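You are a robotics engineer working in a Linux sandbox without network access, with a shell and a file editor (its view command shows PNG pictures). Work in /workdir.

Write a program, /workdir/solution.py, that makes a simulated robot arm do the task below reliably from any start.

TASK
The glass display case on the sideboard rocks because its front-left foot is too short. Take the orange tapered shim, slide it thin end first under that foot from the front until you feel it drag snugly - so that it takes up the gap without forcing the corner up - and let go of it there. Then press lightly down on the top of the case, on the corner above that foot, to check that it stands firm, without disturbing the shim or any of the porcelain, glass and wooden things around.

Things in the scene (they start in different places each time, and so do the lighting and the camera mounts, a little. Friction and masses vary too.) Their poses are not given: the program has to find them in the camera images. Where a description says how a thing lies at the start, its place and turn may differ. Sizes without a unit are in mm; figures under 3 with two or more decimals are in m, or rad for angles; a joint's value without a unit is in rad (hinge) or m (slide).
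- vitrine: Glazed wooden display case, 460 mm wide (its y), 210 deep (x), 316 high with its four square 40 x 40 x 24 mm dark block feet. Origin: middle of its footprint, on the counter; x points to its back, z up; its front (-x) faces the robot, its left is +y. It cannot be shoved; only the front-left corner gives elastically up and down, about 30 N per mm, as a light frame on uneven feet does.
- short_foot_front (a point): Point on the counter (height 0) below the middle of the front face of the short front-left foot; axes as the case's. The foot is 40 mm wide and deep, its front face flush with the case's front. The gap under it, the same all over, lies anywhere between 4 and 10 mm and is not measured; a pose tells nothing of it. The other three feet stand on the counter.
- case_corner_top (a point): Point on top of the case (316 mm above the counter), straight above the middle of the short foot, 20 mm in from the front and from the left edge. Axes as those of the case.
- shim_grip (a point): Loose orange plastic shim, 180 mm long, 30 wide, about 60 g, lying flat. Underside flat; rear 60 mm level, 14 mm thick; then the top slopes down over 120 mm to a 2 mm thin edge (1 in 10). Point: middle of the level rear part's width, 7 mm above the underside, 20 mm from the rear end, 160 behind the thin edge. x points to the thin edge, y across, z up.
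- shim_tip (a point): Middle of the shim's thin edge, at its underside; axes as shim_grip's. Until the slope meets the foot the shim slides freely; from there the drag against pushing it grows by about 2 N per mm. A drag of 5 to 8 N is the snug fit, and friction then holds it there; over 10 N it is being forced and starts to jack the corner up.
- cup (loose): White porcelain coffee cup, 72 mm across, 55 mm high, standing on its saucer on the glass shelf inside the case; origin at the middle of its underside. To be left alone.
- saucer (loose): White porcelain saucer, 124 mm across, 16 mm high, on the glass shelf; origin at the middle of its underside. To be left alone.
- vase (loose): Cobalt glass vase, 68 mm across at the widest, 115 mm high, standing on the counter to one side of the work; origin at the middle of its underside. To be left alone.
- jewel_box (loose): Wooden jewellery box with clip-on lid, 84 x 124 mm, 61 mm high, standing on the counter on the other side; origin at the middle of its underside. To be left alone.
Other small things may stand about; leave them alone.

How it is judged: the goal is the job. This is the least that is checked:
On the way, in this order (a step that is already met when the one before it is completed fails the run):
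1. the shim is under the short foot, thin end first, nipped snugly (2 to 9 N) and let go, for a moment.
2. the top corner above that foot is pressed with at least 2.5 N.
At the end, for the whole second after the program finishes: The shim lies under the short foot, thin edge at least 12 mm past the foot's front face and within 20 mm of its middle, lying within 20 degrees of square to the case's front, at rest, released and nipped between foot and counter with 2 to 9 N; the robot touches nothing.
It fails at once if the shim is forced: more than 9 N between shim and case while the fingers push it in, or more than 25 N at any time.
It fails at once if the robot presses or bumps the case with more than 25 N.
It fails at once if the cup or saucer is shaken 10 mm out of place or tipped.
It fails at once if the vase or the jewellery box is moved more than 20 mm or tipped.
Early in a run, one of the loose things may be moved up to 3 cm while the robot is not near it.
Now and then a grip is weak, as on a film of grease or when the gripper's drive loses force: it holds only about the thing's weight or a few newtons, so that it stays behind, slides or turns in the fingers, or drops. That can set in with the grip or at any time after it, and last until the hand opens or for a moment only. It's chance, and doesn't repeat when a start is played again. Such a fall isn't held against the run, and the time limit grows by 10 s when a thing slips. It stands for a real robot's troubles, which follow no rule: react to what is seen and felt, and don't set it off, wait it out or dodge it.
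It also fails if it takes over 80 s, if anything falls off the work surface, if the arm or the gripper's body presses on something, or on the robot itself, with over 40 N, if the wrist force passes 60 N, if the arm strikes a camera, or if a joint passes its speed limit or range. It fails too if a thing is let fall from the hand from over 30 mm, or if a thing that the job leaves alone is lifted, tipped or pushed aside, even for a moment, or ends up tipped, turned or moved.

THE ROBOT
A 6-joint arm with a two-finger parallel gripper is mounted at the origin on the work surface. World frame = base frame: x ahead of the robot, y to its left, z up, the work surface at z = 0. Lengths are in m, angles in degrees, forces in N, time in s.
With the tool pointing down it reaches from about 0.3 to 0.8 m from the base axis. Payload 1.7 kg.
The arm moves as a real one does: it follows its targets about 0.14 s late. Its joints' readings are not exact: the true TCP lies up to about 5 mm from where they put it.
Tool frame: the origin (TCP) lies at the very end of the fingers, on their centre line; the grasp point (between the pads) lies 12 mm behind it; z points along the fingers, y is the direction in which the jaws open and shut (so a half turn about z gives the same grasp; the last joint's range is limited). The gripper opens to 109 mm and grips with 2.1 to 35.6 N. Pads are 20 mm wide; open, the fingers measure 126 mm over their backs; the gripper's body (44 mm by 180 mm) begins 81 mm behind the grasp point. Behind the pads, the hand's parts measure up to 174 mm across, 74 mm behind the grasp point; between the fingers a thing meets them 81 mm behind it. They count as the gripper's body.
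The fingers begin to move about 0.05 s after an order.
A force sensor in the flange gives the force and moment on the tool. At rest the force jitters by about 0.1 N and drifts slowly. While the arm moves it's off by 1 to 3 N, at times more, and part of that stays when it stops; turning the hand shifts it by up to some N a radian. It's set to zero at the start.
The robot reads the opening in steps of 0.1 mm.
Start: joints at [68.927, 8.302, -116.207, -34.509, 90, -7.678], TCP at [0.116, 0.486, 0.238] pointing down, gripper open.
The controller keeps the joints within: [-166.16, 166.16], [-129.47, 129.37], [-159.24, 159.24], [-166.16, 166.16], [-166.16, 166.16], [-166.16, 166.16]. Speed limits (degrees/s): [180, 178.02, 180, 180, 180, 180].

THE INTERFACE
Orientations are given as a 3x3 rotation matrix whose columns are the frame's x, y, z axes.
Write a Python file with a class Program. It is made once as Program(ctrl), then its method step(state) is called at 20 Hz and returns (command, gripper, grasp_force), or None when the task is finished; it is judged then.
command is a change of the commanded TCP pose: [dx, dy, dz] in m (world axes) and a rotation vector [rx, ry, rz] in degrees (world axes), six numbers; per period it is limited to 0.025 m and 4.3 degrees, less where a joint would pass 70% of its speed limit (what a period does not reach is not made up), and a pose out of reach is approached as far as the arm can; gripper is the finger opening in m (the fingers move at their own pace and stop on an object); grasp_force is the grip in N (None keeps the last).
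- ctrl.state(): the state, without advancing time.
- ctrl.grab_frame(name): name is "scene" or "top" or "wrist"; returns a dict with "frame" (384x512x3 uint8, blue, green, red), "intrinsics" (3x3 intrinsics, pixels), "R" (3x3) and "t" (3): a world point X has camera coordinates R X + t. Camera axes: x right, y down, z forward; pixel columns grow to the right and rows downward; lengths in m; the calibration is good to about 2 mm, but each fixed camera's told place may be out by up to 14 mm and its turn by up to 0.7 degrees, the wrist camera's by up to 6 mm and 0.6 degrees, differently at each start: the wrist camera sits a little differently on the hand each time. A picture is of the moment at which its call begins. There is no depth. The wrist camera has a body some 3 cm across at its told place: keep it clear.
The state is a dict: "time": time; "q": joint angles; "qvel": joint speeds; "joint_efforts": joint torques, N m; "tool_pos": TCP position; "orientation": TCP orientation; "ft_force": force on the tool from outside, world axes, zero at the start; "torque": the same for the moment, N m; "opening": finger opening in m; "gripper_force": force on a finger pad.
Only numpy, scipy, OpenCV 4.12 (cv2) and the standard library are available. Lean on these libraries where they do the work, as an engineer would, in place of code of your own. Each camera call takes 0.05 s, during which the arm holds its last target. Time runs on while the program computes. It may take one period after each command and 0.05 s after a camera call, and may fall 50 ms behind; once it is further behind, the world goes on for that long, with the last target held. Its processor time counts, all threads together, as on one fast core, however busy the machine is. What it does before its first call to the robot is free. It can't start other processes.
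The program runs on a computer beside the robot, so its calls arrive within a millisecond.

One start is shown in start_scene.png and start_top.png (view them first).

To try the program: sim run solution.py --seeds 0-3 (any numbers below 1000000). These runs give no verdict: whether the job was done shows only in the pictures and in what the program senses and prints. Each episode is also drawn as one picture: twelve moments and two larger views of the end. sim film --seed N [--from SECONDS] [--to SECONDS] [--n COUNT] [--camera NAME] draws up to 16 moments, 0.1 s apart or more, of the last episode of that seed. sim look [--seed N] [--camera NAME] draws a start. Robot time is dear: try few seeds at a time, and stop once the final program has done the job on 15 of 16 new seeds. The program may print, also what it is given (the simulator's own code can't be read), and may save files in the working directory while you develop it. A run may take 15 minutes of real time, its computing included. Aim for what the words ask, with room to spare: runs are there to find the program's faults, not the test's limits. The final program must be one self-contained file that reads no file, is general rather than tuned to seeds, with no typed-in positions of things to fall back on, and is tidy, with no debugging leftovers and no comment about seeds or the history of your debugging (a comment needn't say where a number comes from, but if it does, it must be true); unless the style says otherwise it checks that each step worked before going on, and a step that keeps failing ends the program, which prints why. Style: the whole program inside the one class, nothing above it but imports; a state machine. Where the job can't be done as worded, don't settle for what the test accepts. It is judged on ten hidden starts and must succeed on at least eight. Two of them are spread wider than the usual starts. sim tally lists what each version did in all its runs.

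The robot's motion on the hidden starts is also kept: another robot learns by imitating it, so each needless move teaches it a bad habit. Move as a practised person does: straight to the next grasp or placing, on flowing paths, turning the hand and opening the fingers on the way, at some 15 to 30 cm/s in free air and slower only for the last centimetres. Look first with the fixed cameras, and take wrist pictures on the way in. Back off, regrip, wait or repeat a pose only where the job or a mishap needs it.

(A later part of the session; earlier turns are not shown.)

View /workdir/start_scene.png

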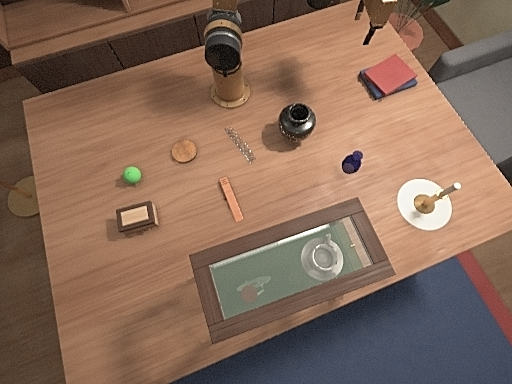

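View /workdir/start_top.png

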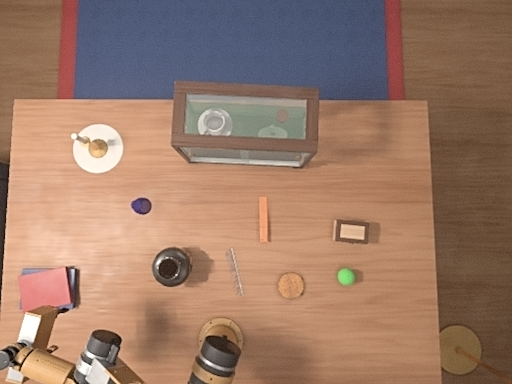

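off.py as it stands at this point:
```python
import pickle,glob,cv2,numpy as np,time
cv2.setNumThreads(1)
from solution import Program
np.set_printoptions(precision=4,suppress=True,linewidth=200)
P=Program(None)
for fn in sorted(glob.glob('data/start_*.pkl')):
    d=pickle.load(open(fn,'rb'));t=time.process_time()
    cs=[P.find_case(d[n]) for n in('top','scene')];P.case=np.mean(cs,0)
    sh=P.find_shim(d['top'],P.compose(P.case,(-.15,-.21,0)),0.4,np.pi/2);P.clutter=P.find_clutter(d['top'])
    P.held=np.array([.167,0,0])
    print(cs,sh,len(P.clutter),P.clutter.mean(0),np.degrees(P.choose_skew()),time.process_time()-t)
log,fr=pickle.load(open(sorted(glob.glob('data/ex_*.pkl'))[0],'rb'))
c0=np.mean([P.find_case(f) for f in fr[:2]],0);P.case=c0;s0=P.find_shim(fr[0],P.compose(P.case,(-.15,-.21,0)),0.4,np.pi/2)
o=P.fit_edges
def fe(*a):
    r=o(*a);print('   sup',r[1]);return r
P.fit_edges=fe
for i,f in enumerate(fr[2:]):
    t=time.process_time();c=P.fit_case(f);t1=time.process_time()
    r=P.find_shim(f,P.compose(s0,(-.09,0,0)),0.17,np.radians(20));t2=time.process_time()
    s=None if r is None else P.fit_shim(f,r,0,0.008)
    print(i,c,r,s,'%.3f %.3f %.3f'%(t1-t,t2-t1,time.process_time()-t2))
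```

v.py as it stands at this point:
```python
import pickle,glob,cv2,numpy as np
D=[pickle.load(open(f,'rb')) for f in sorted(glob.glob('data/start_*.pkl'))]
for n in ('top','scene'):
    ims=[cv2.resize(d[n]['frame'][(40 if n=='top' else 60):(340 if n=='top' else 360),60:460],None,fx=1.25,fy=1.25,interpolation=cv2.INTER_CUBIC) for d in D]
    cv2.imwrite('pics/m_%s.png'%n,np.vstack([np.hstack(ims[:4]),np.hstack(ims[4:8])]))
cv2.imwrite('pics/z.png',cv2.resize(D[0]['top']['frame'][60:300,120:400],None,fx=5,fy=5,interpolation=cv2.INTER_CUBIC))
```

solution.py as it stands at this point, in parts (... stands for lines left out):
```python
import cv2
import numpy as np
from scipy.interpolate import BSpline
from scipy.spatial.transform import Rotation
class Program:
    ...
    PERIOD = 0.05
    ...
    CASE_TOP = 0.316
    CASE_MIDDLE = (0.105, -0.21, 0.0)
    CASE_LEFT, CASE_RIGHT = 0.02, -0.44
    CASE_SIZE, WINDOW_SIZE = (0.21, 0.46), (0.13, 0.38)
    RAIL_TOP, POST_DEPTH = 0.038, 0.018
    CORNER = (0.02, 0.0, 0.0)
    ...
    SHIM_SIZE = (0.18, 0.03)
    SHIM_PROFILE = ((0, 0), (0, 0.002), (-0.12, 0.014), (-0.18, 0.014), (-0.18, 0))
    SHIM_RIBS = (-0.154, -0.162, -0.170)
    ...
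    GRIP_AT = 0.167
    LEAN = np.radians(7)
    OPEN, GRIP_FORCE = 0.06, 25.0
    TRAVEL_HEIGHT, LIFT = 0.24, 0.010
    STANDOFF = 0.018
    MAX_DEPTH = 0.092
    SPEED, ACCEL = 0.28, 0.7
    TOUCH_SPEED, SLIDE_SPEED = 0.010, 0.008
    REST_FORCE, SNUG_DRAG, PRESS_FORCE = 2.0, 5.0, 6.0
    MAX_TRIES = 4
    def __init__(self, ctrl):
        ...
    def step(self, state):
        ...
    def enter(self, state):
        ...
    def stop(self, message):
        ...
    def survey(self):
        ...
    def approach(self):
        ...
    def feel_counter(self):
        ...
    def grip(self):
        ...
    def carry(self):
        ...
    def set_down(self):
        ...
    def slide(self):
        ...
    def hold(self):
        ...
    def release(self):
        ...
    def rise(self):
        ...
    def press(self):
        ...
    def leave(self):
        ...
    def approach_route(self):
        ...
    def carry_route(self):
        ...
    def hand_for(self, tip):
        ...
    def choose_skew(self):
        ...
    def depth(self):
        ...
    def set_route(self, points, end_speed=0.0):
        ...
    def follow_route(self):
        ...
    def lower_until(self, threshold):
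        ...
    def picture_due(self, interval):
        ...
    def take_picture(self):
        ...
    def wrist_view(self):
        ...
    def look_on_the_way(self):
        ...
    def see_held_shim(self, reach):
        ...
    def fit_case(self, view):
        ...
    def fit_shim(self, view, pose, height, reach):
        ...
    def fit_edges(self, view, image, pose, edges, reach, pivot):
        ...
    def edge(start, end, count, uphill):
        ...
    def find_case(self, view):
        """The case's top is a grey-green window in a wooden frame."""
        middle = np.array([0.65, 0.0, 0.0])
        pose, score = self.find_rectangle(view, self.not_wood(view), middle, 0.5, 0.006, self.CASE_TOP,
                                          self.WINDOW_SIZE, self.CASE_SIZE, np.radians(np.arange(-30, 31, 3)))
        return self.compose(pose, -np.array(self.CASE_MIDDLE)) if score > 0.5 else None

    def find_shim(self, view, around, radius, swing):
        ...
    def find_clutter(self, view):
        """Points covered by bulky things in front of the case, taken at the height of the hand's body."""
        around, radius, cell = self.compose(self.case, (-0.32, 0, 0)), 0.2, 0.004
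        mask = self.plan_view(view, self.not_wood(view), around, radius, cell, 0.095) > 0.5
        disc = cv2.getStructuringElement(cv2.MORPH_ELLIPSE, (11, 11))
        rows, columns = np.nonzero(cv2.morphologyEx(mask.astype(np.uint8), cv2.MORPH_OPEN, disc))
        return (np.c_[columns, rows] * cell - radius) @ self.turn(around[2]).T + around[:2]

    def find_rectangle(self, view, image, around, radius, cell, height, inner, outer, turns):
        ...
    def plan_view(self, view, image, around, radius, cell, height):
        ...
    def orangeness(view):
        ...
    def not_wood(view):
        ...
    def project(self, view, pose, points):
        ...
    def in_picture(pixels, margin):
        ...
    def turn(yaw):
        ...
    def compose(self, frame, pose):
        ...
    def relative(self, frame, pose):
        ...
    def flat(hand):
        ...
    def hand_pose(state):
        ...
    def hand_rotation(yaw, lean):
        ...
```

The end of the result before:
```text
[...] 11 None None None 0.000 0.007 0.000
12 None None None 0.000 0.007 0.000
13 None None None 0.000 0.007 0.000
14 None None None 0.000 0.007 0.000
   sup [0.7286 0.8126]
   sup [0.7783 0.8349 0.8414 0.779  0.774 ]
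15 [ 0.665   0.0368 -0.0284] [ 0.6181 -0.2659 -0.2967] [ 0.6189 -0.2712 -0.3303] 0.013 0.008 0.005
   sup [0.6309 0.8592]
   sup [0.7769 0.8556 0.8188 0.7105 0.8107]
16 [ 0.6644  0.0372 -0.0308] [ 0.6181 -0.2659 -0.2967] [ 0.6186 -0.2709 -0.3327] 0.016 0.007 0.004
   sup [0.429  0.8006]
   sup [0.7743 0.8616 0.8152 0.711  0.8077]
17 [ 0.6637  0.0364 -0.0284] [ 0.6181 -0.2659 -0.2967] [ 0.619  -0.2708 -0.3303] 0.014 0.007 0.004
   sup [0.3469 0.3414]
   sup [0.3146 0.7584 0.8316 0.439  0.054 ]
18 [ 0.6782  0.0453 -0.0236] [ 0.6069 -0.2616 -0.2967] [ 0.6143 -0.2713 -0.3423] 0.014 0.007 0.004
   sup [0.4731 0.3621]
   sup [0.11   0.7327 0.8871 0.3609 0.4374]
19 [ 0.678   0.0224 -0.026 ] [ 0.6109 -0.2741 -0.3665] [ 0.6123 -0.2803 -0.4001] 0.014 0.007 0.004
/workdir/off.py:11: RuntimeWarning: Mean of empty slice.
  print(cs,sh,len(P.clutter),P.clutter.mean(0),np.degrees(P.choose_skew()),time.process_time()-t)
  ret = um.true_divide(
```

```bash
cd /workdir; python3 - <<'E'
s=open('solution.py').read()
s=s.replace("""        mask = self.plan_view(view, self.not_wood(view), around, radius, cell, 0.095) > 0.5
""","""        plan = self.plan_view(view, self.orangeness(view), around, radius, cell, 0.095)
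        mask = plan < 0.42 * np.median(plan)
""").replace("np.arange(-30, 31, 3)","np.arange(-30, 31, 2)")
open('solution.py','w').write(s)
E
OMP_NUM_THREADS=1 python3 off.py | head -8
cat > show.py <<'E'
import pickle,sys,glob,os,cv2,numpy as np
from solution import Program
P=Program(None)
fn=sys.argv[1] if len(sys.argv)>1 and sys.argv[1]!='-' else max(glob.glob('data/run_*'),key=os.path.getmtime)
log,fr=pickle.load(open(fn,'rb'))
np.set_printoptions(precision=2,suppress=True,linewidth=200)
states=sys.argv[2].split(',') if len(sys.argv)>2 else []
ev=int(sys.argv[3]) if len(sys.argv)>3 else 1
for l in log[::ev]:
    if l['state'] in states:
        h=l['hand'];F=l['ft_force']-l['zero'];c,s=np.cos(h[3]),np.sin(h[3])
        print('%.2f %-8s z %.2f tz %.2f d %.2f lag %.2f'%(l['time'],l['state'][:8],h[2]*1e3,l['target'][2]*1e3,l['depth']*1e3,1e3*((l['target'][0]-h[0])*c+(l['target'][1]-h[1])*s)),np.array([-(F[0]*c+F[1]*s),F[1]*c-F[0]*s,F[2]]),'op %.1f gf %.1f'%(l['opening']*1e3,l['gripper_force']))
ims=[]
for f in fr:
    if f['name']!='wrist':continue
    im=f['frame'].copy()
    for t in f['fits']:
        if 'q' not in states: print('%.2f'%f['time'],f['state'],t['pose']*[1e3,1e3,57.3],'rel',t['rel']*[1e3,1e3,57.3],t['sup'])
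        for p in P.project(f,t['pose'],t['pts']):
            if abs(p).max()<2000: cv2.circle(im,tuple(np.round(p).astype(int)),1,(0,255,0),-1)
    cv2.putText(im,'%.1f %s'%(f['time'],f['state']),(5,370),0,0.7,(255,255,255),2);ims.append(im)
if len(ims)>16: ims=[ims[int(i)] for i in np.linspace(0,len(ims)-1,16)]
while len(ims)%4: ims.append(ims[0]*0)
cv2.imwrite('pics/z.png',np.vstack([np.hstack(ims[i:i+4]) for i in range(0,len(ims),4)]))
print('cpu max',sorted(round(l['cpu'],3) for l in log)[-5:])
E
cat solution.py devtail.py > dev.py; sim run dev.py --seeds 0; python3 show.py - feel_counter,grip,set_down,hold,release,press,leave
```

```text
[array([ 0.6992,  0.0526, -0.1396]), array([ 0.6795,  0.0558, -0.1047])] [ 0.6389 -0.1051  0.1222] 901 [0.3005 0.1786] 0.0 0.10903169400000001
[array([ 0.6315,  0.1518, -0.1047]), array([ 0.6495,  0.1278, -0.1047])] [ 0.6123 -0.0514 -0.1396] 881 [0.2788 0.1926] 0.0 0.10773819199999995
[array([ 0.6704,  0.0375, -0.0349]), array([ 0.6584,  0.0315, -0.0349])] [ 0.6259 -0.2541 -0.3491] 887 [0.298  0.1783] 0.0 0.10807663299999992
[array([0.6077, 0.0422, 0.0349]), array([0.6077, 0.0542, 0.0349])] [ 0.6199 -0.0726  0.    ] 874 [0.289  0.1652] 0.0 0.108451823
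[array([0.5628, 0.0053, 0.1396]), array([0.5748, 0.0053, 0.1396])] [ 0.5803 -0.1873 -0.4538] 360 [0.2885 0.1445] 0.0 0.11046980500000003
[array([0.6366, 0.1042, 0.0698]), array([0.6426, 0.1042, 0.0698])] [ 0.5824 -0.0596 -0.0349] 872 [0.2907 0.1755] 0.0 0.10792790299999999
[array([ 0.6404,  0.0675, -0.0349]), array([ 0.6464,  0.0735, -0.0349])] [ 0.5722 -0.0092  0.2793] 819 [0.2839 0.1685] 0.0 0.10858468399999988
[array([0.6048, 0.0593, 0.1396]), array([0.6048, 0.0653, 0.1396])] [ 0.6239 -0.0487  0.2443] 831 [0.2876 0.1638] 0.0 0.1104304949999999
seed 0: ran (17.12 s, 0.07 s of it while the program computed)
  peaks (forces smoothed over 0.04 s; joint_speed as a share of its limit): {'wrist_N': 13.93, 'joint_speed': 0.43}
  printed:
    done
    /workdir/data/run_9_112148.pkl
    survey@0.0 approach@0.2 feel_counter@4.8 grip@5.9 carry@6.3 set_down@8.0 slide@8.7 hold@8.7 release@9.8 rise@10.4 press@13.2 leave@14.6
seed 0 drawn, picture: /workdir/pics/film_10_0.png
1 run
4.83 feel_cou z 12.58 tz 7.50 d nan lag 0.64 [-0.    0.   -0.28] op 60.0 gf 0.0
4.88 feel_cou z 11.52 tz 7.00 d nan lag 0.25 [-0.  0.  0.] op 60.0 gf 0.0
4.92 feel_cou z 10.82 tz 6.50 d nan lag -0.04 [0.   0.11 0.22] op 60.0 gf 0.0
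4.97 feel_cou z 10.27 tz 6.00 d nan lag -0.24 [ 0.06 -0.02 -0.09] op 60.0 gf 0.0
5.03 feel_cou z 9.69 tz 5.50 d nan lag -0.35 [ 0.01 -0.    0.  ] op 60.0 gf 0.0
5.08 feel_cou z 9.02 tz 5.00 d nan lag -0.37 [-0.24 -0.14  0.  ] op 60.0 gf 0.0
5.12 feel_cou z 8.28 tz 4.50 d nan lag -0.33 [ 0.56 -0.2   0.03] op 60.0 gf 0.0
5.17 feel_cou z 7.51 tz 4.00 d nan lag -0.24 [ 0.07 -0.67  0.27] op 60.0 gf 0.0
5.22 feel_cou z 6.77 tz 3.50 d nan lag -0.16 [-0.37 -0.18  0.52] op 60.0 gf 0.0
5.28 feel_cou z 6.10 tz 3.00 d nan lag -0.11 [-0.14 -0.3   0.38] op 60.0 gf 0.0
5.33 feel_cou z 5.45 tz 2.50 d nan lag -0.05 [-0.17  0.21 -0.14] op 60.0 gf 0.0
5.38 feel_cou z 4.85 tz 2.00 d nan lag -0.03 [0.04 0.42 0.38] op 60.0 gf 0.0
5.42 feel_cou z 4.29 tz 1.50 d nan lag -0.01 [-0.04  0.09  0.25] op 60.0 gf 0.0
5.47 feel_cou z 3.74 tz 1.00 d nan lag -0.00 [-0.06  0.06  0.45] op 60.0 gf 0.0
5.53 feel_cou z 3.21 tz 0.50 d nan lag 0.00 [-0.29 -0.18  0.51] op 60.0 gf 0.0
5.58 feel_cou z 2.69 tz -0.00 d nan lag 0.01 [-0.14  0.15  0.25] op 60.0 gf 0.0
5.62 feel_cou z 2.17 tz -0.50 d nan lag 0.02 [0.15 0.28 0.33] op 60.0 gf 0.0
5.67 feel_cou z 1.66 tz -1.00 d nan lag 0.01 [-0.5   0.21  0.52] op 60.0 gf 0.0
5.72 feel_cou z 1.15 tz -1.50 d nan lag 0.02 [-0.64 -0.11  0.56] op 60.0 gf 0.0
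5.78 feel_cou z 0.63 tz -2.00 d nan lag 0.03 [-0.3   0.01  0.61] op 60.0 gf 0.0
5.83 feel_cou z 0.35 tz -0.26 d nan lag -0.11 [3.59 1.51 6.34] op 60.0 gf 3.1
5.88 grip     z 0.23 tz -0.26 d nan lag -0.19 [ 8.9   2.96 13.51] op 60.0 gf 6.6
5.92 grip     z 0.38 tz -0.26 d nan lag -0.54 [ 0.06 -0.55  5.33] op 56.6 gf 2.4
5.97 grip     z 0.44 tz -0.26 d nan lag -0.71 [-0.23 -0.68  3.55] op 50.4 gf 1.6
6.03 grip     z 0.43 tz -0.26 d nan lag -0.71 [-0.23 -0.46  3.54] op 43.0 gf 1.6
6.08 grip     z 0.44 tz -0.26 d nan lag -0.72 [-0.21  0.02  3.54] op 35.4 gf 1.7
6.12 grip     z 0.45 tz -0.26 d nan lag -0.72 [0.   0.15 3.6 ] op 29.9 gf 27.5
6.17 grip     z 0.44 tz -0.26 d -36.74 lag -0.72 [0.04 0.17 3.62] op 29.8 gf 27.5
8.03 set_down z 6.15 tz 3.94 d -18.23 lag 0.21 [-0.  0.  0.] op 29.9 gf 24.9
8.07 set_down z 5.56 tz 3.44 d -18.29 lag 0.27 [-0.28  0.56  0.14] op 29.9 gf 24.9
8.12 set_down z 5.01 tz 2.94 d -18.37 lag 0.36 [ 0.07 -0.    0.28] op 29.9 gf 24.9
8.18 set_down z 4.41 tz 2.44 d -18.50 lag 0.49 [-0.  0.  0.] op 29.9 gf 24.9
8.22 set_down z 3.70 tz 1.94 d -18.69 lag 0.69 [ 0.03 -0.08  0.34] op 29.9 gf 24.9
8.28 set_down z 2.90 tz 1.44 d -18.95 lag 0.94 [-0.2  -0.01 -0.  ] op 29.9 gf 24.9
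8.32 set_down z 2.19 tz 0.94 d -19.10 lag 1.10 [ 0.16 -0.73  0.42] op 29.9 gf 24.9
8.38 set_down z 1.98 tz 0.44 d -18.83 lag 0.83 [ 0.18 -0.42  0.14] op 29.9 gf 24.9
8.43 set_down z 1.72 tz -0.06 d -18.60 lag 0.61 [ 0.26 -0.24  0.5 ] op 29.9 gf 24.9
8.47 set_down z 1.40 tz -0.56 d -18.44 lag 0.44 [ 0.35 -0.24  0.67] op 29.9 gf 24.9
8.53 set_down z 1.06 tz -1.06 d -18.30 lag 0.31 [0.4  0.12 0.42] op 29.9 gf 24.9
8.57 set_down z 0.69 tz -1.56 d -18.18 lag 0.19 [ 0.62 -0.17  1.01] op 29.9 gf 25.2
8.62 set_down z 0.60 tz 1.04 d -17.98 lag -0.01 [ 5.46 -0.42  8.53] op 29.9 gf 26.3
8.72 hold     z 0.56 tz 1.14 d -17.76 lag -0.23 [ 6.83 -0.48 11.83] op 29.9 gf 26.7
8.78 hold     z 0.57 tz 1.14 d -17.76 lag -0.23 [ 6.46 -0.55 11.5 ] op 29.9 gf 26.6
8.82 hold     z 0.58 tz 1.14 d -17.76 lag -0.23 [ 6.41 -0.53 10.41] op 29.9 gf 26.6
8.88 hold     z 0.61 tz 1.14 d -17.74 lag -0.25 [ 3.16 -0.66  4.52] op 29.9 gf 26.2
8.93 hold     z 0.61 tz 1.14 d -17.75 lag -0.24 [ 3.09 -0.53  4.71] op 29.9 gf 26.2
8.97 hold     z 0.61 tz 1.14 d -17.74 lag -0.25 [ 2.78 -0.76  3.99] op 29.9 gf 26.1
9.03 hold     z 0.74 tz 1.14 d -17.67 lag -0.32 [ 0.33 -0.25  0.99] op 29.9 gf 25.1
9.07 hold     z 0.77 tz 1.14 d -17.75 lag -0.23 [-0.   -0.27  0.43] op 29.9 gf 25.0
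9.12 hold     z 0.97 tz 1.14 d -17.75 lag -0.24 [ 0.35 -0.02  0.39] op 29.9 gf 24.9
9.18 hold     z 1.23 tz 1.14 d -17.65 lag -0.34 [ 0.28 -0.07  0.13] op 29.9 gf 24.9
9.22 hold     z 1.50 tz 1.14 d -17.56 lag -0.43 [ 0.33 -0.25 -0.26] op 29.9 gf 24.9
9.28 hold     z 1.71 tz 1.14 d -17.47 lag -0.52 [0.17 0.12 0.23] op 29.9 gf 24.9
9.32 hold     z 1.86 tz 1.14 d -17.41 lag -0.58 [ 0.08  0.11 -0.03] op 29.9 gf 24.9
9.38 hold     z 1.96 tz 1.14 d -17.37 lag -0.62 [-0.08  0.12 -0.05] op 29.9 gf 24.9
9.43 hold     z 2.04 tz 1.14 d -17.35 lag -0.64 [ 0.1   0.07 -0.08] op 29.9 gf 24.9
9.47 hold     z 2.08 tz 1.14 d -17.34 lag -0.65 [-0.04  0.06 -0.16] op 29.9 gf 24.9
9.53 hold     z 2.11 tz 1.14 d -17.33 lag -0.66 [-0.05  0.01 -0.31] op 29.9 gf 24.9
9.57 hold     z 2.13 tz 1.14 d -17.33 lag -0.66 [ 0.02 -0.01 -0.3 ] op 29.9 gf 24.9
9.62 hold     z 2.13 tz 1.14 d -17.33 lag -0.66 [-0.06  0.09 -0.03] op 29.9 gf 24.9
9.68 hold     z 2.14 tz 1.14 d -17.33 lag -0.65 [ 0.19 -0.22 -0.22] op 29.9 gf 24.9
9.72 hold     z 2.15 tz 1.14 d -17.33 lag -0.66 [ 0.18 -0.04 -0.33] op 29.9 gf 24.9
9.82 release  z 2.17 tz 1.14 d -17.32 lag -0.67 [-0.03 -0.18 -0.35] op 29.9 gf 24.9
9.88 release  z 2.18 tz 1.14 d -17.31 lag -0.68 [0.14 0.01 0.17] op 33.2 gf 0.0
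9.93 release  z 2.20 tz 1.14 d -17.30 lag -0.69 [-0.12 -0.08  0.21] op 39.5 gf 0.0
9.97 release  z 2.23 tz 1.14 d -17.28 lag -0.71 [ 0.24 -0.12  0.36] op 46.9 gf 0.0
10.03 release  z 2.23 tz 1.14 d -17.28 lag -0.71 [ 0.13 -0.09  0.06] op 54.2 gf 0.0
10.07 release  z 2.23 tz 1.14 d -17.28 lag -0.71 [ 0.32 -0.21  0.52] op 58.0 gf 0.0
10.12 release  z 2.23 tz 1.14 d -17.29 lag -0.70 [ 0.13 -0.03  0.23] op 59.3 gf 0.0
10.18 release  z 2.25 tz 1.14 d -17.27 lag -0.72 [ 0.05 -0.09  0.31] op 59.8 gf 0.0
10.22 release  z 2.23 tz 1.14 d -17.29 lag -0.70 [ 0.18 -0.09  0.38] op 59.9 gf 0.0
10.28 release  z 2.23 tz 1.14 d -17.29 lag -0.70 [ 0.07 -0.31  0.35] op 60.0 gf 0.0
10.32 release  z 2.23 tz 1.14 d -17.28 lag -0.70 [ 0.22 -0.11  0.43] op 60.0 gf 0.0
13.22 press    z 333.90 tz 323.85 d 185.62 lag 0.64 [-0.01 -0.35  0.  ] op 0.5 gf 0.0
13.28 press    z 331.82 tz 323.35 d 185.92 lag 0.34 [ 0.18 -0.01 -1.04] op 0.5 gf 0.0
13.32 press    z 329.58 tz 322.85 d 185.94 lag 0.32 [-0.24 -0.18  0.  ] op 0.5 gf 0.0
13.38 press    z 327.77 tz 322.35 d 185.96 lag 0.30 [0.01 0.41 0.  ] op 0.5 gf 0.0
13.43 press    z 326.43 tz 321.85 d 186.05 lag 0.21 [0.11 0.16 0.37] op 0.5 gf 0.0
13.47 press    z 325.49 tz 321.35 d 186.18 lag 0.08 [ 0.48 -0.18  0.  ] op 0.5 gf 0.0
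13.53 press    z 324.70 tz 320.85 d 186.28 lag -0.02 [ 0.22 -0.   -0.03] op 0.5 gf 0.0
13.57 press    z 323.96 tz 320.35 d 186.33 lag -0.07 [-0.13 -0.47 -0.35] op 0.5 gf 0.0
13.62 press    z 323.25 tz 319.85 d 186.35 lag -0.09 [ 0.06 -0.61 -0.41] op 0.5 gf 0.0
13.68 press    z 322.60 tz 319.35 d 186.37 lag -0.11 [-0.26 -0.44 -0.08] op 0.5 gf 0.0
13.72 press    z 321.93 tz 318.85 d 186.38 lag -0.12 [ 0.11 -0.52 -0.28] op 0.5 gf 0.0
13.78 press    z 321.32 tz 318.35 d 186.39 lag -0.13 [-0.34 -0.55  0.03] op 0.5 gf 0.0
13.82 press    z 320.75 tz 317.85 d 186.39 lag -0.13 [-0.08 -0.51 -0.16] op 0.5 gf 0.0
13.88 press    z 320.17 tz 317.35 d 186.39 lag -0.13 [ 0.05 -0.15  0.04] op 0.5 gf 0.0
13.93 press    z 319.60 tz 316.85 d 186.40 lag -0.14 [-0.02 -0.62  0.19] op 0.5 gf 0.0
13.97 press    z 319.08 tz 316.35 d 186.40 lag -0.14 [ 0.55 -0.28  0.7 ] op 0.5 gf 0.0
14.03 press    z 318.56 tz 315.85 d 186.40 lag -0.14 [ 0.12 -0.35 -0.08] op 0.5 gf 0.0
14.07 press    z 318.03 tz 315.35 d 186.40 lag -0.14 [-0.2  -0.07  0.16] op 0.5 gf 0.0
14.12 press    z 317.53 tz 314.85 d 186.40 lag -0.14 [-0.03 -0.11 -0.03] op 0.5 gf 0.0
14.18 press    z 317.01 tz 314.35 d 186.40 lag -0.14 [ 0.03 -0.05  0.08] op 0.5 gf 0.0
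14.22 press    z 316.50 tz 313.85 d 186.40 lag -0.14 [-0.14 -0.05 -0.05] op 0.5 gf 0.0
14.28 press    z 315.99 tz 313.35 d 186.40 lag -0.14 [-0.07 -0.51 -0.02] op 0.5 gf 0.0
14.32 press    z 315.49 tz 312.85 d 186.40 lag -0.14 [-0.17 -0.26 -0.17] op 0.5 gf 0.0
14.38 press    z 314.99 tz 312.35 d 186.40 lag -0.14 [-0.15 -0.65  0.16] op 0.5 gf 0.0
14.43 press    z 314.48 tz 311.85 d 186.40 lag -0.14 [-0.12 -0.6  -0.22] op 0.5 gf 0.0
14.47 press    z 313.99 tz 311.35 d 186.40 lag -0.14 [-0.13 -0.6   0.45] op 0.5 gf 0.4
14.53 press    z 313.97 tz 311.43 d 186.57 lag -0.31 [ 2.98 -0.61  4.26] op 0.5 gf 2.0
14.57 leave    z 313.95 tz 311.43 d 186.72 lag -0.46 [ 4.96 -0.75  6.4 ] op 0.5 gf 3.2
14.62 leave    z 313.95 tz 311.43 d 186.85 lag -0.60 [ 5.46 -0.88  7.03] op 0.5 gf 3.6
14.68 leave    z 313.94 tz 311.43 d 186.93 lag -0.67 [ 6.14 -0.59  7.51] op 0.5 gf 4.0
14.72 leave    z 313.93 tz 311.43 d 186.96 lag -0.70 [ 7.03 -0.6   8.57] op 0.5 gf 4.4
14.78 leave    z 313.94 tz 311.43 d 186.98 lag -0.72 [ 6.72 -0.55  8.75] op 0.5 gf 4.6
14.82 leave    z 313.94 tz 311.43 d 186.99 lag -0.73 [ 6.97 -0.46  8.86] op 0.5 gf 4.5
14.88 leave    z 313.94 tz 311.43 d 186.99 lag -0.73 [ 7.09 -0.51  8.85] op 0.5 gf 4.6
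14.93 leave    z 313.94 tz 311.43 d 186.99 lag -0.73 [ 6.99 -0.56  8.81] op 0.5 gf 4.6
14.97 leave    z 313.94 tz 311.43 d 186.99 lag -0.73 [ 7.13 -0.51  8.89] op 0.5 gf 4.6
15.03 leave    z 313.94 tz 311.43 d 186.99 lag -0.73 [ 7.25 -0.62  8.97] op 0.5 gf 4.6
15.07 leave    z 313.95 tz 311.43 d 186.99 lag -0.73 [ 7.19 -0.56  8.96] op 0.5 gf 4.6
15.12 leave    z 313.95 tz 311.43 d 186.99 lag -0.73 [ 7.28 -0.52  8.98] op 0.5 gf 4.6
15.18 leave    z 313.93 tz 311.43 d 186.99 lag -0.73 [ 7.2  -0.51  9.07] op 0.5 gf 4.6
15.22 leave    z 313.93 tz 311.43 d 186.99 lag -0.73 [ 7.27 -0.49  9.14] op 0.5 gf 4.6
15.28 leave    z 313.94 tz 311.43 d 186.99 lag -0.73 [ 7.11 -0.63  8.92] op 0.5 gf 4.6
15.32 leave    z 313.95 tz 313.43 d 186.99 lag -0.73 [ 7.17 -0.53  8.91] op 0.5 gf 4.6
15.38 leave    z 313.93 tz 315.43 d 186.99 lag -0.73 [ 7.17 -0.52  8.87] op 0.5 gf 4.6
15.43 leave    z 313.93 tz 317.43 d 186.99 lag -0.73 [ 7.1  -0.6   9.06] op 0.5 gf 4.6
15.47 leave    z 313.94 tz 319.43 d 186.99 lag -0.73 [ 7.17 -0.61  8.77] op 0.5 gf 4.6
15.53 leave    z 314.04 tz 321.43 d 187.05 lag -0.79 [-0.26 -0.64 -0.09] op 0.5 gf 0.3
15.57 leave    z 314.33 tz 323.43 d 186.48 lag -0.22 [-0.19 -1.1  -0.44] op 0.5 gf 0.0
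15.62 leave    z 315.56 tz 325.43 d 186.17 lag 0.09 [-1.26 -0.24 -0.73] op 0.5 gf 0.0
15.68 leave    z 317.58 tz 327.43 d 186.34 lag -0.08 [-1.19 -0.44 -0.92] op 0.5 gf 0.0
15.72 leave    z 319.71 tz 329.43 d 186.59 lag -0.33 [-1.08 -0.26 -0.48] op 0.5 gf 0.0
15.78 leave    z 321.64 tz 331.43 d 186.73 lag -0.47 [-0.41 -0.05 -1.09] op 0.5 gf 0.0
15.82 leave    z 323.43 tz 333.43 d 186.77 lag -0.51 [-0.2  -0.32 -1.  ] op 0.5 gf 0.0
2.77 approach [666.16  36.87  -1.59] rel [199.83  11.5    3.53] [0.72 0.71]
2.77 approach [ 616.33 -254.    -18.61] rel [ 176.14 -282.66  -13.5 ] [0.77 0.85 0.83 0.76 0.8 ]
3.02 approach [665.75  39.68  -2.  ] rel [176.58  88.9    8.05] [0.8  0.74]
3.02 approach [ 615.89 -254.03  -18.89] rel [ 178.75 -209.01   -8.84] [0.77 0.88 0.85 0.74 0.81]
3.27 approach [665.09  41.51  -1.93] rel [158.08 160.87  11.11] [0.87 0.73]
3.27 approach [ 618.58 -270.9   -19.03] rel [ 183.24 -153.98   -5.99] [0.75 0.88 0.83 0.7  0.8 ]
3.52 approach [ 618.29 -270.5   -18.89] rel [177.53 -83.32  -2.92] [0.74 0.88 0.83 0.67 0.79]
3.77 approach [ 617.91 -270.37  -18.89] rel [167.61 -21.5   -0.43] [0.75 0.89 0.86 0.73 0.78]
4.03 approach [ 618.39 -270.22  -18.75] rel [161.63  -0.37   0.39] [0.9  0.88 0.78 0.69 0.81 0.76]
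4.28 approach [ 618.69 -270.56  -18.48] rel [162.51   0.81   0.59] [0.91 0.88 0.76 0.72 0.81 0.75]
6.17 grip [ 618.99 -269.55  -16.83] rel [166.26   1.4    1.69] [ nan 0.92 0.54 0.65 0.62 0.81]
6.53 carry [ 620.16 -264.    -16.51] rel [166.25   1.8    1.69] [0.62 0.63 0.53 0.86  nan 0.92]
6.88 carry [ 638.58 -198.07  -12.92] rel [178.21   3.02   2.11] [0.69 0.67 0.69 0.74  nan 0.81]
7.22 carry [649.27 -94.76  -8.26] rel [178.25   1.76   1.69] [0.65 0.7  0.75 0.75  nan 0.81]
7.53 carry [654.33 -13.59  -4.23] rel [178.25   2.05   1.83] [0.69 0.71 0.77 0.76  nan 0.82]
7.88 carry [659.27  33.89  -1.97] rel [178.25   2.05   1.83] [0.69 0.68 0.77 0.76  nan 0.83]
9.72 hold [660.37  40.17  -1.7 ] rel [178.25   2.05   1.83] [0.7  0.67 0.78 0.75  nan 0.82]
10.32 release [660.39  39.65  -1.98] rel [178.26   1.47   1.56] [0.69 0.71 0.82 0.72  nan 0.77]
cpu max [0.016, 0.034, 0.04, 0.041, 0.125]
```

View /workdir/pics/z.png

```bash
cd /workdir; python3 - <<'E'
import pickle,glob,os,numpy as np
log,fr=pickle.load(open(max(glob.glob('data/run_*'),key=os.path.getmtime),'rb'))
np.set_printoptions(precision=3,suppress=True,linewidth=220)
for l in log:
    if 5.6<l['time']<7.3 or 8.2<l['time']<9.4: print('%.2f'%l['time'],l['state'],l['hand']*[1e3,1e3,1e3,57.3,57.3],(l['target']-l['hand'])*[1e3,1e3,1e3,57.3,57.3],l['ft_force'],l['torque'],l['joint_efforts'][1:4])
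E
```

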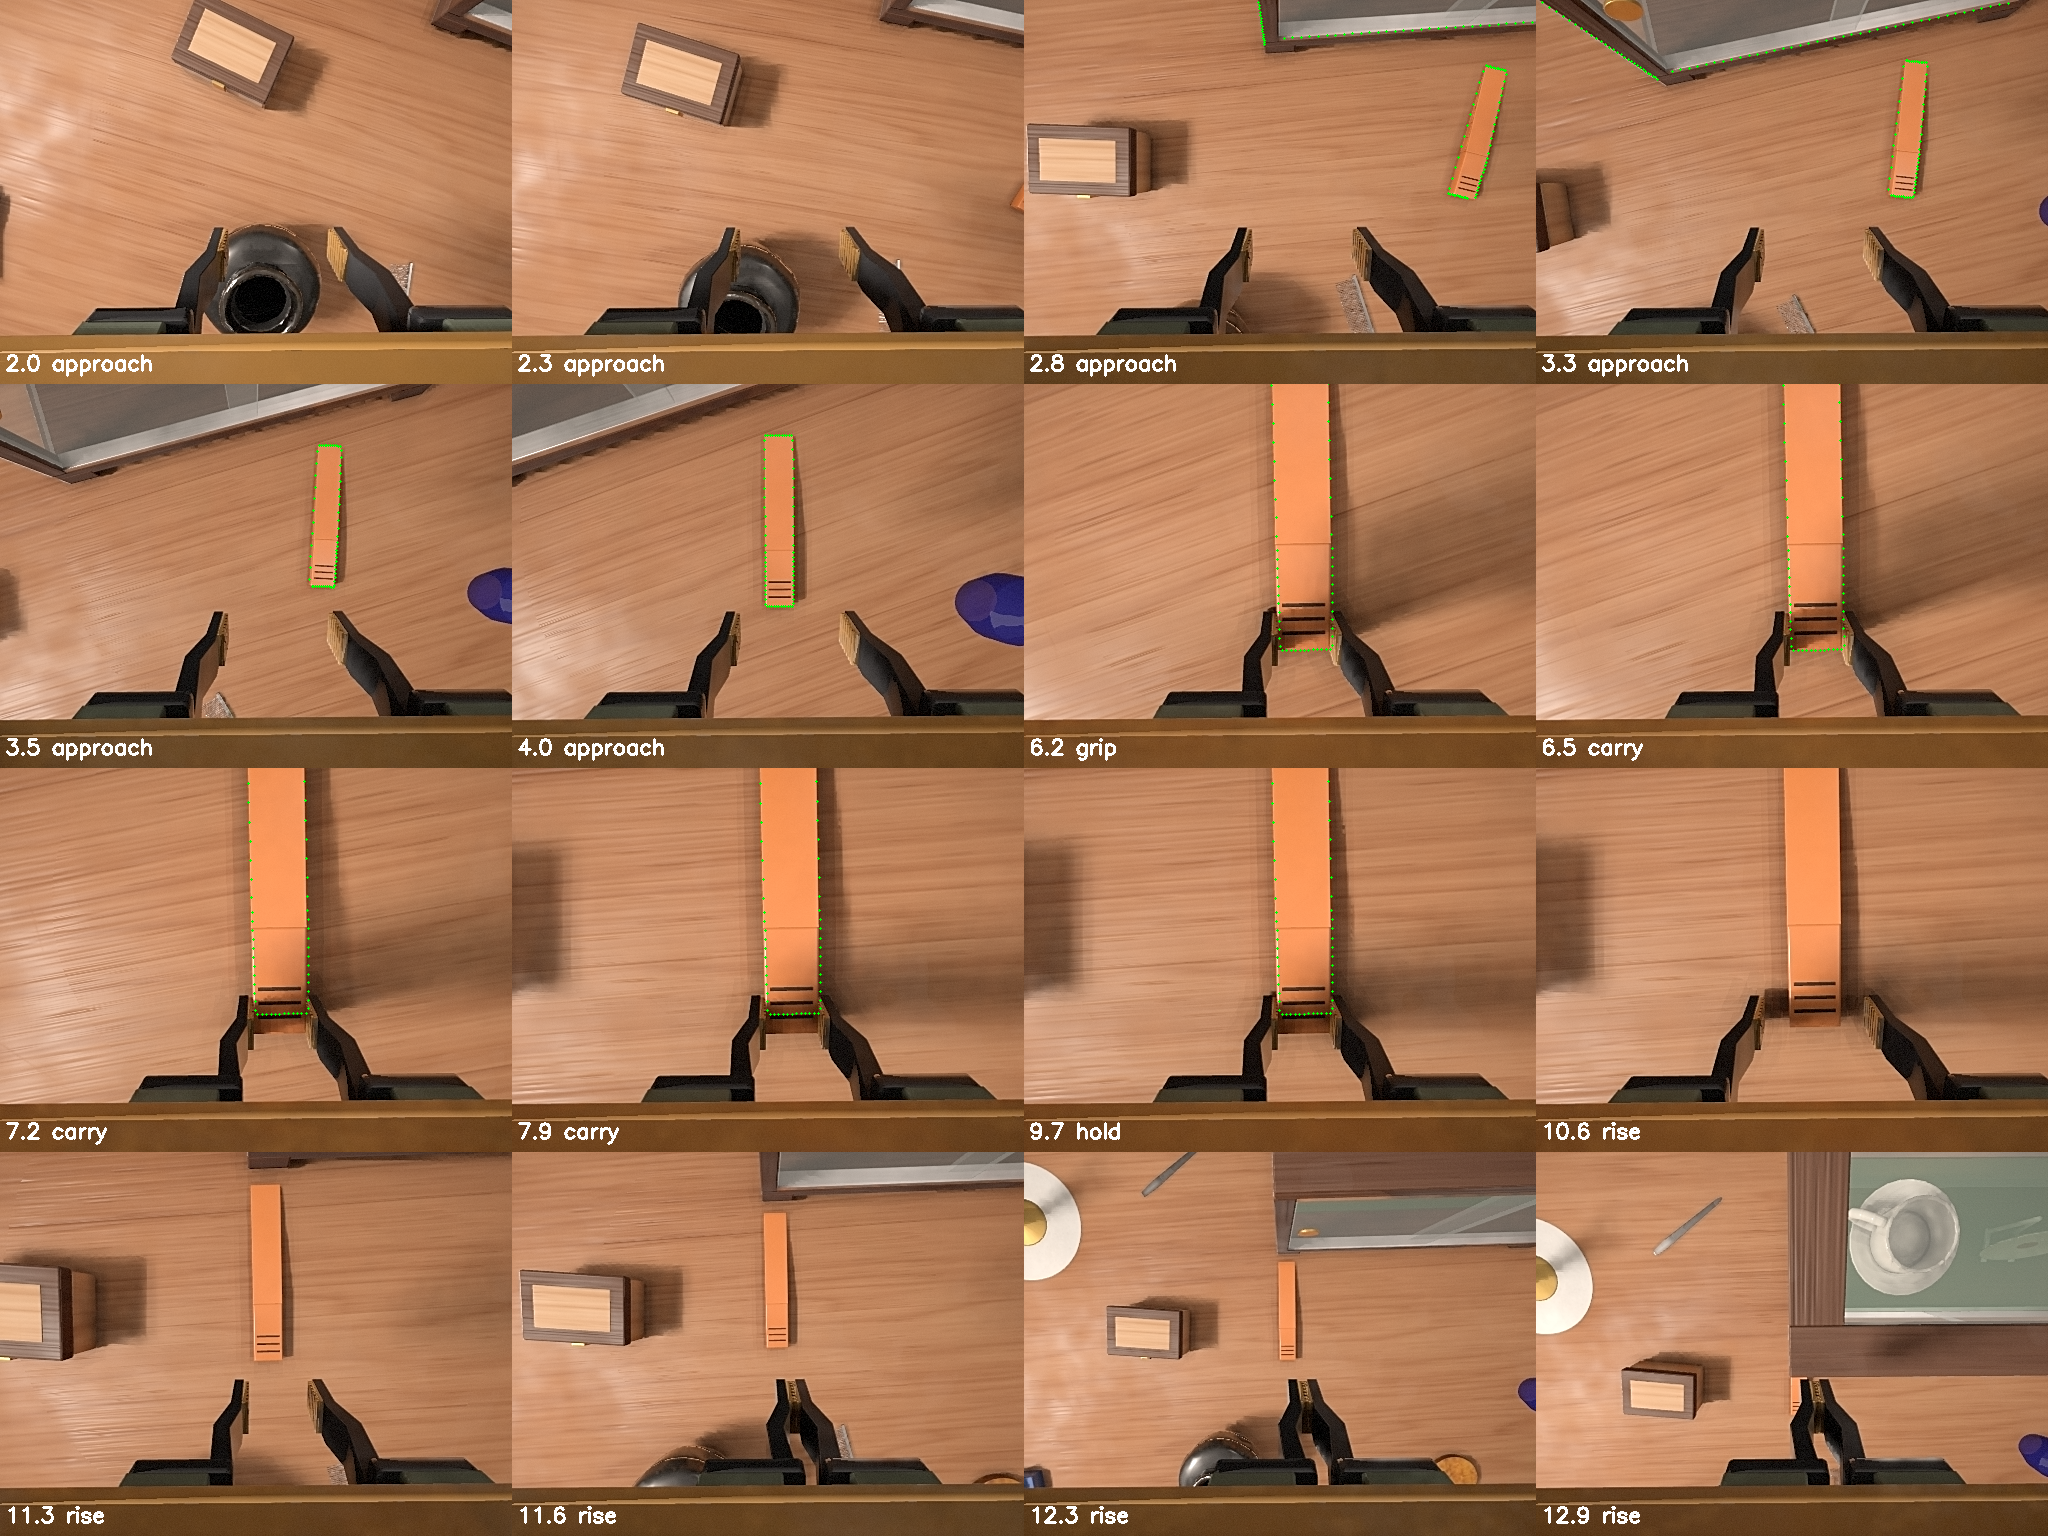

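```text
5.62 feel_counter [ 460.315 -217.483    2.167  -18.532    7.114] [-0.021 -0.111 -2.667  0.043 -0.114] [  6.964 -11.373   1.426] [-0.357 -0.172 -0.16 ] [-17.448   6.764  -5.719]
5.67 feel_counter [ 460.322 -217.477    1.663  -18.53     7.114] [-0.028 -0.117 -2.663  0.041 -0.113] [  7.554 -11.645   1.615] [-0.364 -0.194 -0.147] [-17.393   6.75   -5.702]
5.72 feel_counter [ 460.311 -217.482    1.147  -18.53     7.112] [-0.017 -0.113 -2.647  0.041 -0.112] [  7.591 -11.996   1.653] [-0.363 -0.185 -0.157] [-17.455   6.747  -5.697]
5.78 feel_counter [ 460.304 -217.476    0.635  -18.53     7.111] [-0.01  -0.118 -2.635  0.041 -0.11 ] [  7.308 -11.773   1.7  ] [-0.352 -0.182 -0.161] [-17.446   6.726  -5.701]
5.83 feel_counter [ 460.421 -217.575    0.354  -18.529    7.153] [-0.127 -0.019 -0.618  0.04  -0.152] [ 4.09  -9.111  7.432] [ 0.001  0.404 -0.207] [-16.494   6.943  -5.096]
5.88 grip [ 460.489 -217.621    0.23   -18.528    7.209] [-0.195  0.027 -0.494  0.039 -0.208] [-0.486 -6.051 14.605] [ 0.54   1.239 -0.212] [-16.444   7.51   -4.513]
5.92 grip [ 460.724 -218.012    0.38   -18.523    7.268] [-0.43   0.417 -0.644  0.034 -0.268] [  6.78  -12.191   6.419] [-0.547 -0.085 -0.173] [-21.15    5.538  -4.012]
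5.97 grip [ 460.874 -218.109    0.438  -18.524    7.287] [-0.58   0.515 -0.702  0.035 -0.286] [  7.014 -12.402   4.648] [-0.558 -0.179 -0.185] [-24.3     5.454  -3.542]
6.03 grip [ 460.874 -218.091    0.431  -18.522    7.286] [-0.58   0.497 -0.695  0.033 -0.285] [  7.085 -12.196   4.636] [-0.522 -0.172 -0.172] [-25.986   5.202  -2.873]
6.08 grip [ 460.89  -218.086    0.444  -18.522    7.289] [-0.596  0.491 -0.708  0.033 -0.289] [  7.222 -11.736   4.638] [-0.449 -0.213 -0.168] [-27.368   4.839  -2.263]
6.12 grip [ 460.885 -218.082    0.446  -18.522    7.289] [-0.591  0.488 -0.71   0.033 -0.289] [  7.063 -11.54    4.695] [-0.388 -0.198 -0.181] [-28.793   4.55   -1.731]
6.17 grip [ 460.893 -218.071    0.443  -18.521    7.289] [-0.598  0.477 -0.707  0.032 -0.288] [  7.028 -11.513   4.719] [-0.375 -0.191 -0.175] [-30.313   4.243  -1.189]
6.28 carry [ 460.879 -218.071    0.429  -18.52     7.287] [-0.322  1.104  3.15   0.065 -0.286] [  7.071 -11.488   4.819] [-0.381 -0.186 -0.189] [-33.309   3.635  -0.104]
6.33 carry [ 460.894 -218.069    0.434  -18.522    7.282] [-0.043  3.209  6.005  0.182 -0.281] [  7.63  -12.178   6.371] [-0.479 -0.355 -0.193] [-37.956   2.957   0.274]
6.38 carry [ 460.681 -217.925    0.513  -18.524    7.18 ] [ 0.499  6.555  7.984  0.379 -0.18 ] [  8.377 -11.952   1.559] [-0.44  -0.357 -0.152] [-46.761   0.139  -0.184]
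6.42 carry [ 460.6   -217.533    1.511  -18.496    7.04 ] [ 0.977 11.44   8.372  0.645 -0.04 ] [  6.551 -12.127  -0.339] [-0.367 -0.122 -0.18 ] [-46.238  -2.426  -1.464]
6.47 carry [ 460.997 -216.336    4.123  -18.355    7.076] [ 1.042 17.41   6.314  0.905 -0.076] [  6.636 -11.931   0.485] [-0.372 -0.124 -0.171] [-39.29   -2.267  -1.385]
6.53 carry [ 461.666 -213.784    7.307  -18.201    7.2  ] [ 0.96  23.78   3.136  1.251 -0.2  ] [  6.53  -13.27    0.234] [-0.417 -0.119 -0.171] [-32.224  -2.104  -1.293]
6.62 carry [ 462.338 -204.144   10.792  -17.683    7.153] [ 1.557 31.4   -0.349  1.702 -0.153] [  6.74  -11.59    1.148] [-0.328 -0.146 -0.152] [-27.078  -0.222  -3.742]
6.67 carry [ 462.097 -198.911   10.584  -17.445    6.95 ] [ 2.812 39.397 -0.141  2.207  0.051] [  7.245 -12.621   0.785] [-0.404 -0.122 -0.181] [-29.026  -2.579  -6.655]
6.72 carry [ 462.335 -191.797   10.548  -17.132    6.894] [ 3.649 46.093 -0.105  2.668  0.106] [  7.684 -13.342   0.88 ] [-0.461 -0.109 -0.183] [-28.923  -3.483  -6.439]
6.78 carry [ 463.294 -181.17    10.984  -16.557    6.95 ] [ 3.779 49.275 -0.541  2.87   0.051] [  6.768 -12.803   0.372] [-0.416 -0.129 -0.175] [-25.741  -2.106  -5.975]
6.83 carry [ 464.395 -168.367   11.303  -15.819    6.964] [ 3.774 50.281 -0.86   2.908  0.037] [  8.523 -12.331   0.726] [-0.375 -0.135 -0.156] [-22.34   -1.29   -5.969]
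6.88 carry [ 465.67  -154.792   11.723  -15.023    6.991] [ 3.602 50.514 -1.281  2.887  0.009] [  8.066 -11.86    2.078] [-0.335 -0.143 -0.156] [-18.892  -1.022  -5.981]
6.97 carry [ 468.2   -128.959   12.643  -13.425    7.076] [ 2.737 45.392 -2.2    2.452 -0.076] [ 7.61  -9.849  1.399] [-0.215 -0.149 -0.14 ] [-14.939   0.156  -5.752]
7.03 carry [ 468.974 -119.714   12.83   -12.911    7.092] [ 3.078 49.953 -2.388  2.715 -0.091] [  7.425 -12.288   0.676] [-0.385 -0.132 -0.153] [-15.321  -1.719  -6.031]
7.08 carry [ 470.013 -109.134   13.037  -12.422    7.137] [ 3.156 53.181 -2.604  3.002 -0.136] [  7.307 -12.225   1.678] [-0.423 -0.141 -0.181] [-15.787  -2.431  -5.886]
7.12 carry [471.227 -95.325  13.057 -11.681   7.15 ] [ 3.06  53.178 -2.679  3.036 -0.149] [  6.681 -10.592   2.284] [-0.354 -0.142 -0.164] [-16.563  -1.543  -5.765]
7.17 carry [472.327 -80.385  12.896 -10.815   7.119] [ 3.077 52.045 -2.637  2.947 -0.118] [ 6.705 -9.824  1.293] [-0.318 -0.135 -0.146] [-16.951  -1.019  -5.789]
7.22 carry [473.399 -65.662  12.758  -9.958   7.093] [ 3.049 50.217 -2.682  2.815 -0.092] [  7.658 -10.147   0.467] [-0.315 -0.141 -0.159] [-16.934  -0.92   -5.759]
8.22 set_down [480.959  48.816   3.7    -3.578   6.879] [ 0.688 -0.035 -1.757  0.043  0.121] [ 7.419 -9.268  1.359] [-0.287 -0.147 -0.137] [-16.145   5.799  -4.433]
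8.28 set_down [480.707  48.864   2.901  -3.575   6.801] [ 0.94  -0.083 -1.458  0.041  0.199] [ 7.705 -9.295  0.964] [-0.292 -0.154 -0.143] [-16.361   5.806  -5.597]
8.32 set_down [480.555  48.924   2.193  -3.571   6.755] [ 1.092 -0.143 -1.25   0.037  0.245] [ 7.302 -9.988  1.381] [-0.311 -0.159 -0.141] [-16.676   5.769  -6.069]
8.38 set_down [480.826  48.957   1.983  -3.568   6.831] [ 0.822 -0.176 -1.541  0.033  0.17 ] [ 7.3   -9.677  1.108] [-0.302 -0.164 -0.143] [-16.71    5.769  -5.765]
8.43 set_down [481.051  49.011   1.722  -3.56    6.895] [ 0.596 -0.23  -1.779  0.026  0.106] [ 7.234 -9.488  1.466] [-0.313 -0.165 -0.141] [-16.621   5.711  -5.729]
8.47 set_down [481.219  49.05    1.4    -3.554   6.941] [ 0.428 -0.269 -1.958  0.02   0.06 ] [ 7.151 -9.486  1.639] [-0.31  -0.178 -0.128] [-16.632   5.676  -5.741]
8.53 set_down [481.359  49.087   1.057  -3.55    6.98 ] [ 0.288 -0.306 -2.114  0.016  0.021] [ 7.122 -9.126  1.386] [-0.314 -0.188 -0.146] [-16.564   5.664  -5.68 ]
8.57 set_down [481.475  49.111   0.694  -3.547   7.013] [ 0.172 -0.33  -2.251  0.013 -0.013] [ 6.879 -9.401  1.973] [-0.318 -0.131 -0.139] [-16.516   5.642  -5.655]
8.62 set_down [481.682  49.1     0.596  -3.546   7.095] [-0.035 -0.319  0.442  0.012 -0.095] [ 2.034 -9.351  9.495] [-0.342  0.677 -0.172] [-15.001   6.412  -4.792]
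8.68 slide [481.847  49.103   0.57   -3.541   7.177] [-0.2   -0.321  0.568  0.007 -0.176] [-0.791 -9.274 14.19 ] [-0.39   1.105 -0.196] [-16.226   6.733  -4.109]
8.72 hold [481.898  49.099   0.564  -3.539   7.198] [-0.251 -0.318  0.574  0.004 -0.197] [ 0.662 -9.329 12.799] [-0.437  0.914 -0.205] [-25.886   5.583  -3.405]
8.78 hold [481.898  49.104   0.572  -3.537   7.198] [-0.251 -0.322  0.567  0.003 -0.198] [ 1.027 -9.421 12.469] [-0.434  0.864 -0.22 ] [-31.53    4.934  -2.604]
8.82 hold [481.901  49.095   0.58   -3.538   7.199] [-0.254 -0.314  0.559  0.003 -0.198] [ 1.079 -9.404 11.371] [-0.436  0.798 -0.206] [-32.303   4.599  -2.133]
8.88 hold [481.92   49.099   0.609  -3.54    7.199] [-0.273 -0.318  0.529  0.005 -0.199] [ 4.319 -9.737  5.488] [-0.41   0.323 -0.204] [-32.699   4.5    -1.866]
8.93 hold [481.908  49.099   0.606  -3.539   7.198] [-0.26  -0.318  0.533  0.005 -0.197] [ 4.395 -9.607  5.674] [-0.415  0.321 -0.218] [-33.02    4.403  -1.712]
8.97 hold [481.922  49.096   0.615  -3.54    7.199] [-0.275 -0.315  0.524  0.006 -0.199] [ 4.687 -9.852  4.958] [-0.42   0.279 -0.203] [-35.351   4.178  -0.977]
9.03 hold [481.987  49.115   0.736  -3.539   7.205] [-0.34  -0.334  0.403  0.005 -0.204] [ 7.168 -9.496  1.959] [-0.334 -0.163 -0.154] [-35.78    3.933  -0.774]
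9.07 hold [481.904  49.127   0.773  -3.538   7.163] [-0.257 -0.346  0.366  0.004 -0.163] [ 7.497 -9.538  1.4  ] [-0.324 -0.236 -0.137] [-35.314   3.66   -0.983]
9.12 hold [481.913  49.136   0.968  -3.537   7.147] [-0.266 -0.355  0.171  0.003 -0.146] [ 7.156 -9.265  1.359] [-0.306 -0.143 -0.152] [-34.871   3.412  -1.069]
9.18 hold [482.007  49.127   1.233  -3.538   7.151] [-0.36  -0.345 -0.094  0.003 -0.15 ] [ 7.228 -9.321  1.096] [-0.297 -0.141 -0.137] [-34.593   3.181  -1.097]
9.22 hold [482.103  49.124   1.5    -3.538   7.162] [-0.456 -0.343 -0.361  0.004 -0.162] [ 7.167 -9.495  0.704] [-0.305 -0.156 -0.131] [-34.501   2.923  -1.129]
9.28 hold [482.189  49.123   1.706  -3.538   7.172] [-0.542 -0.342 -0.567  0.004 -0.171] [ 7.345 -9.137  1.192] [-0.287 -0.134 -0.133] [-34.514   2.678  -1.13 ]
9.32 hold [482.247  49.116   1.861  -3.538   7.179] [-0.599 -0.335 -0.722  0.004 -0.178] [ 7.435 -9.152  0.93 ] [-0.293 -0.138 -0.133] [-34.577   2.423  -1.122]
9.38 hold [482.285  49.124   1.965  -3.536   7.183] [-0.638 -0.343 -0.826  0.002 -0.182] [ 7.599 -9.151  0.913] [-0.292 -0.129 -0.129] [-34.645   2.174  -1.135]
```

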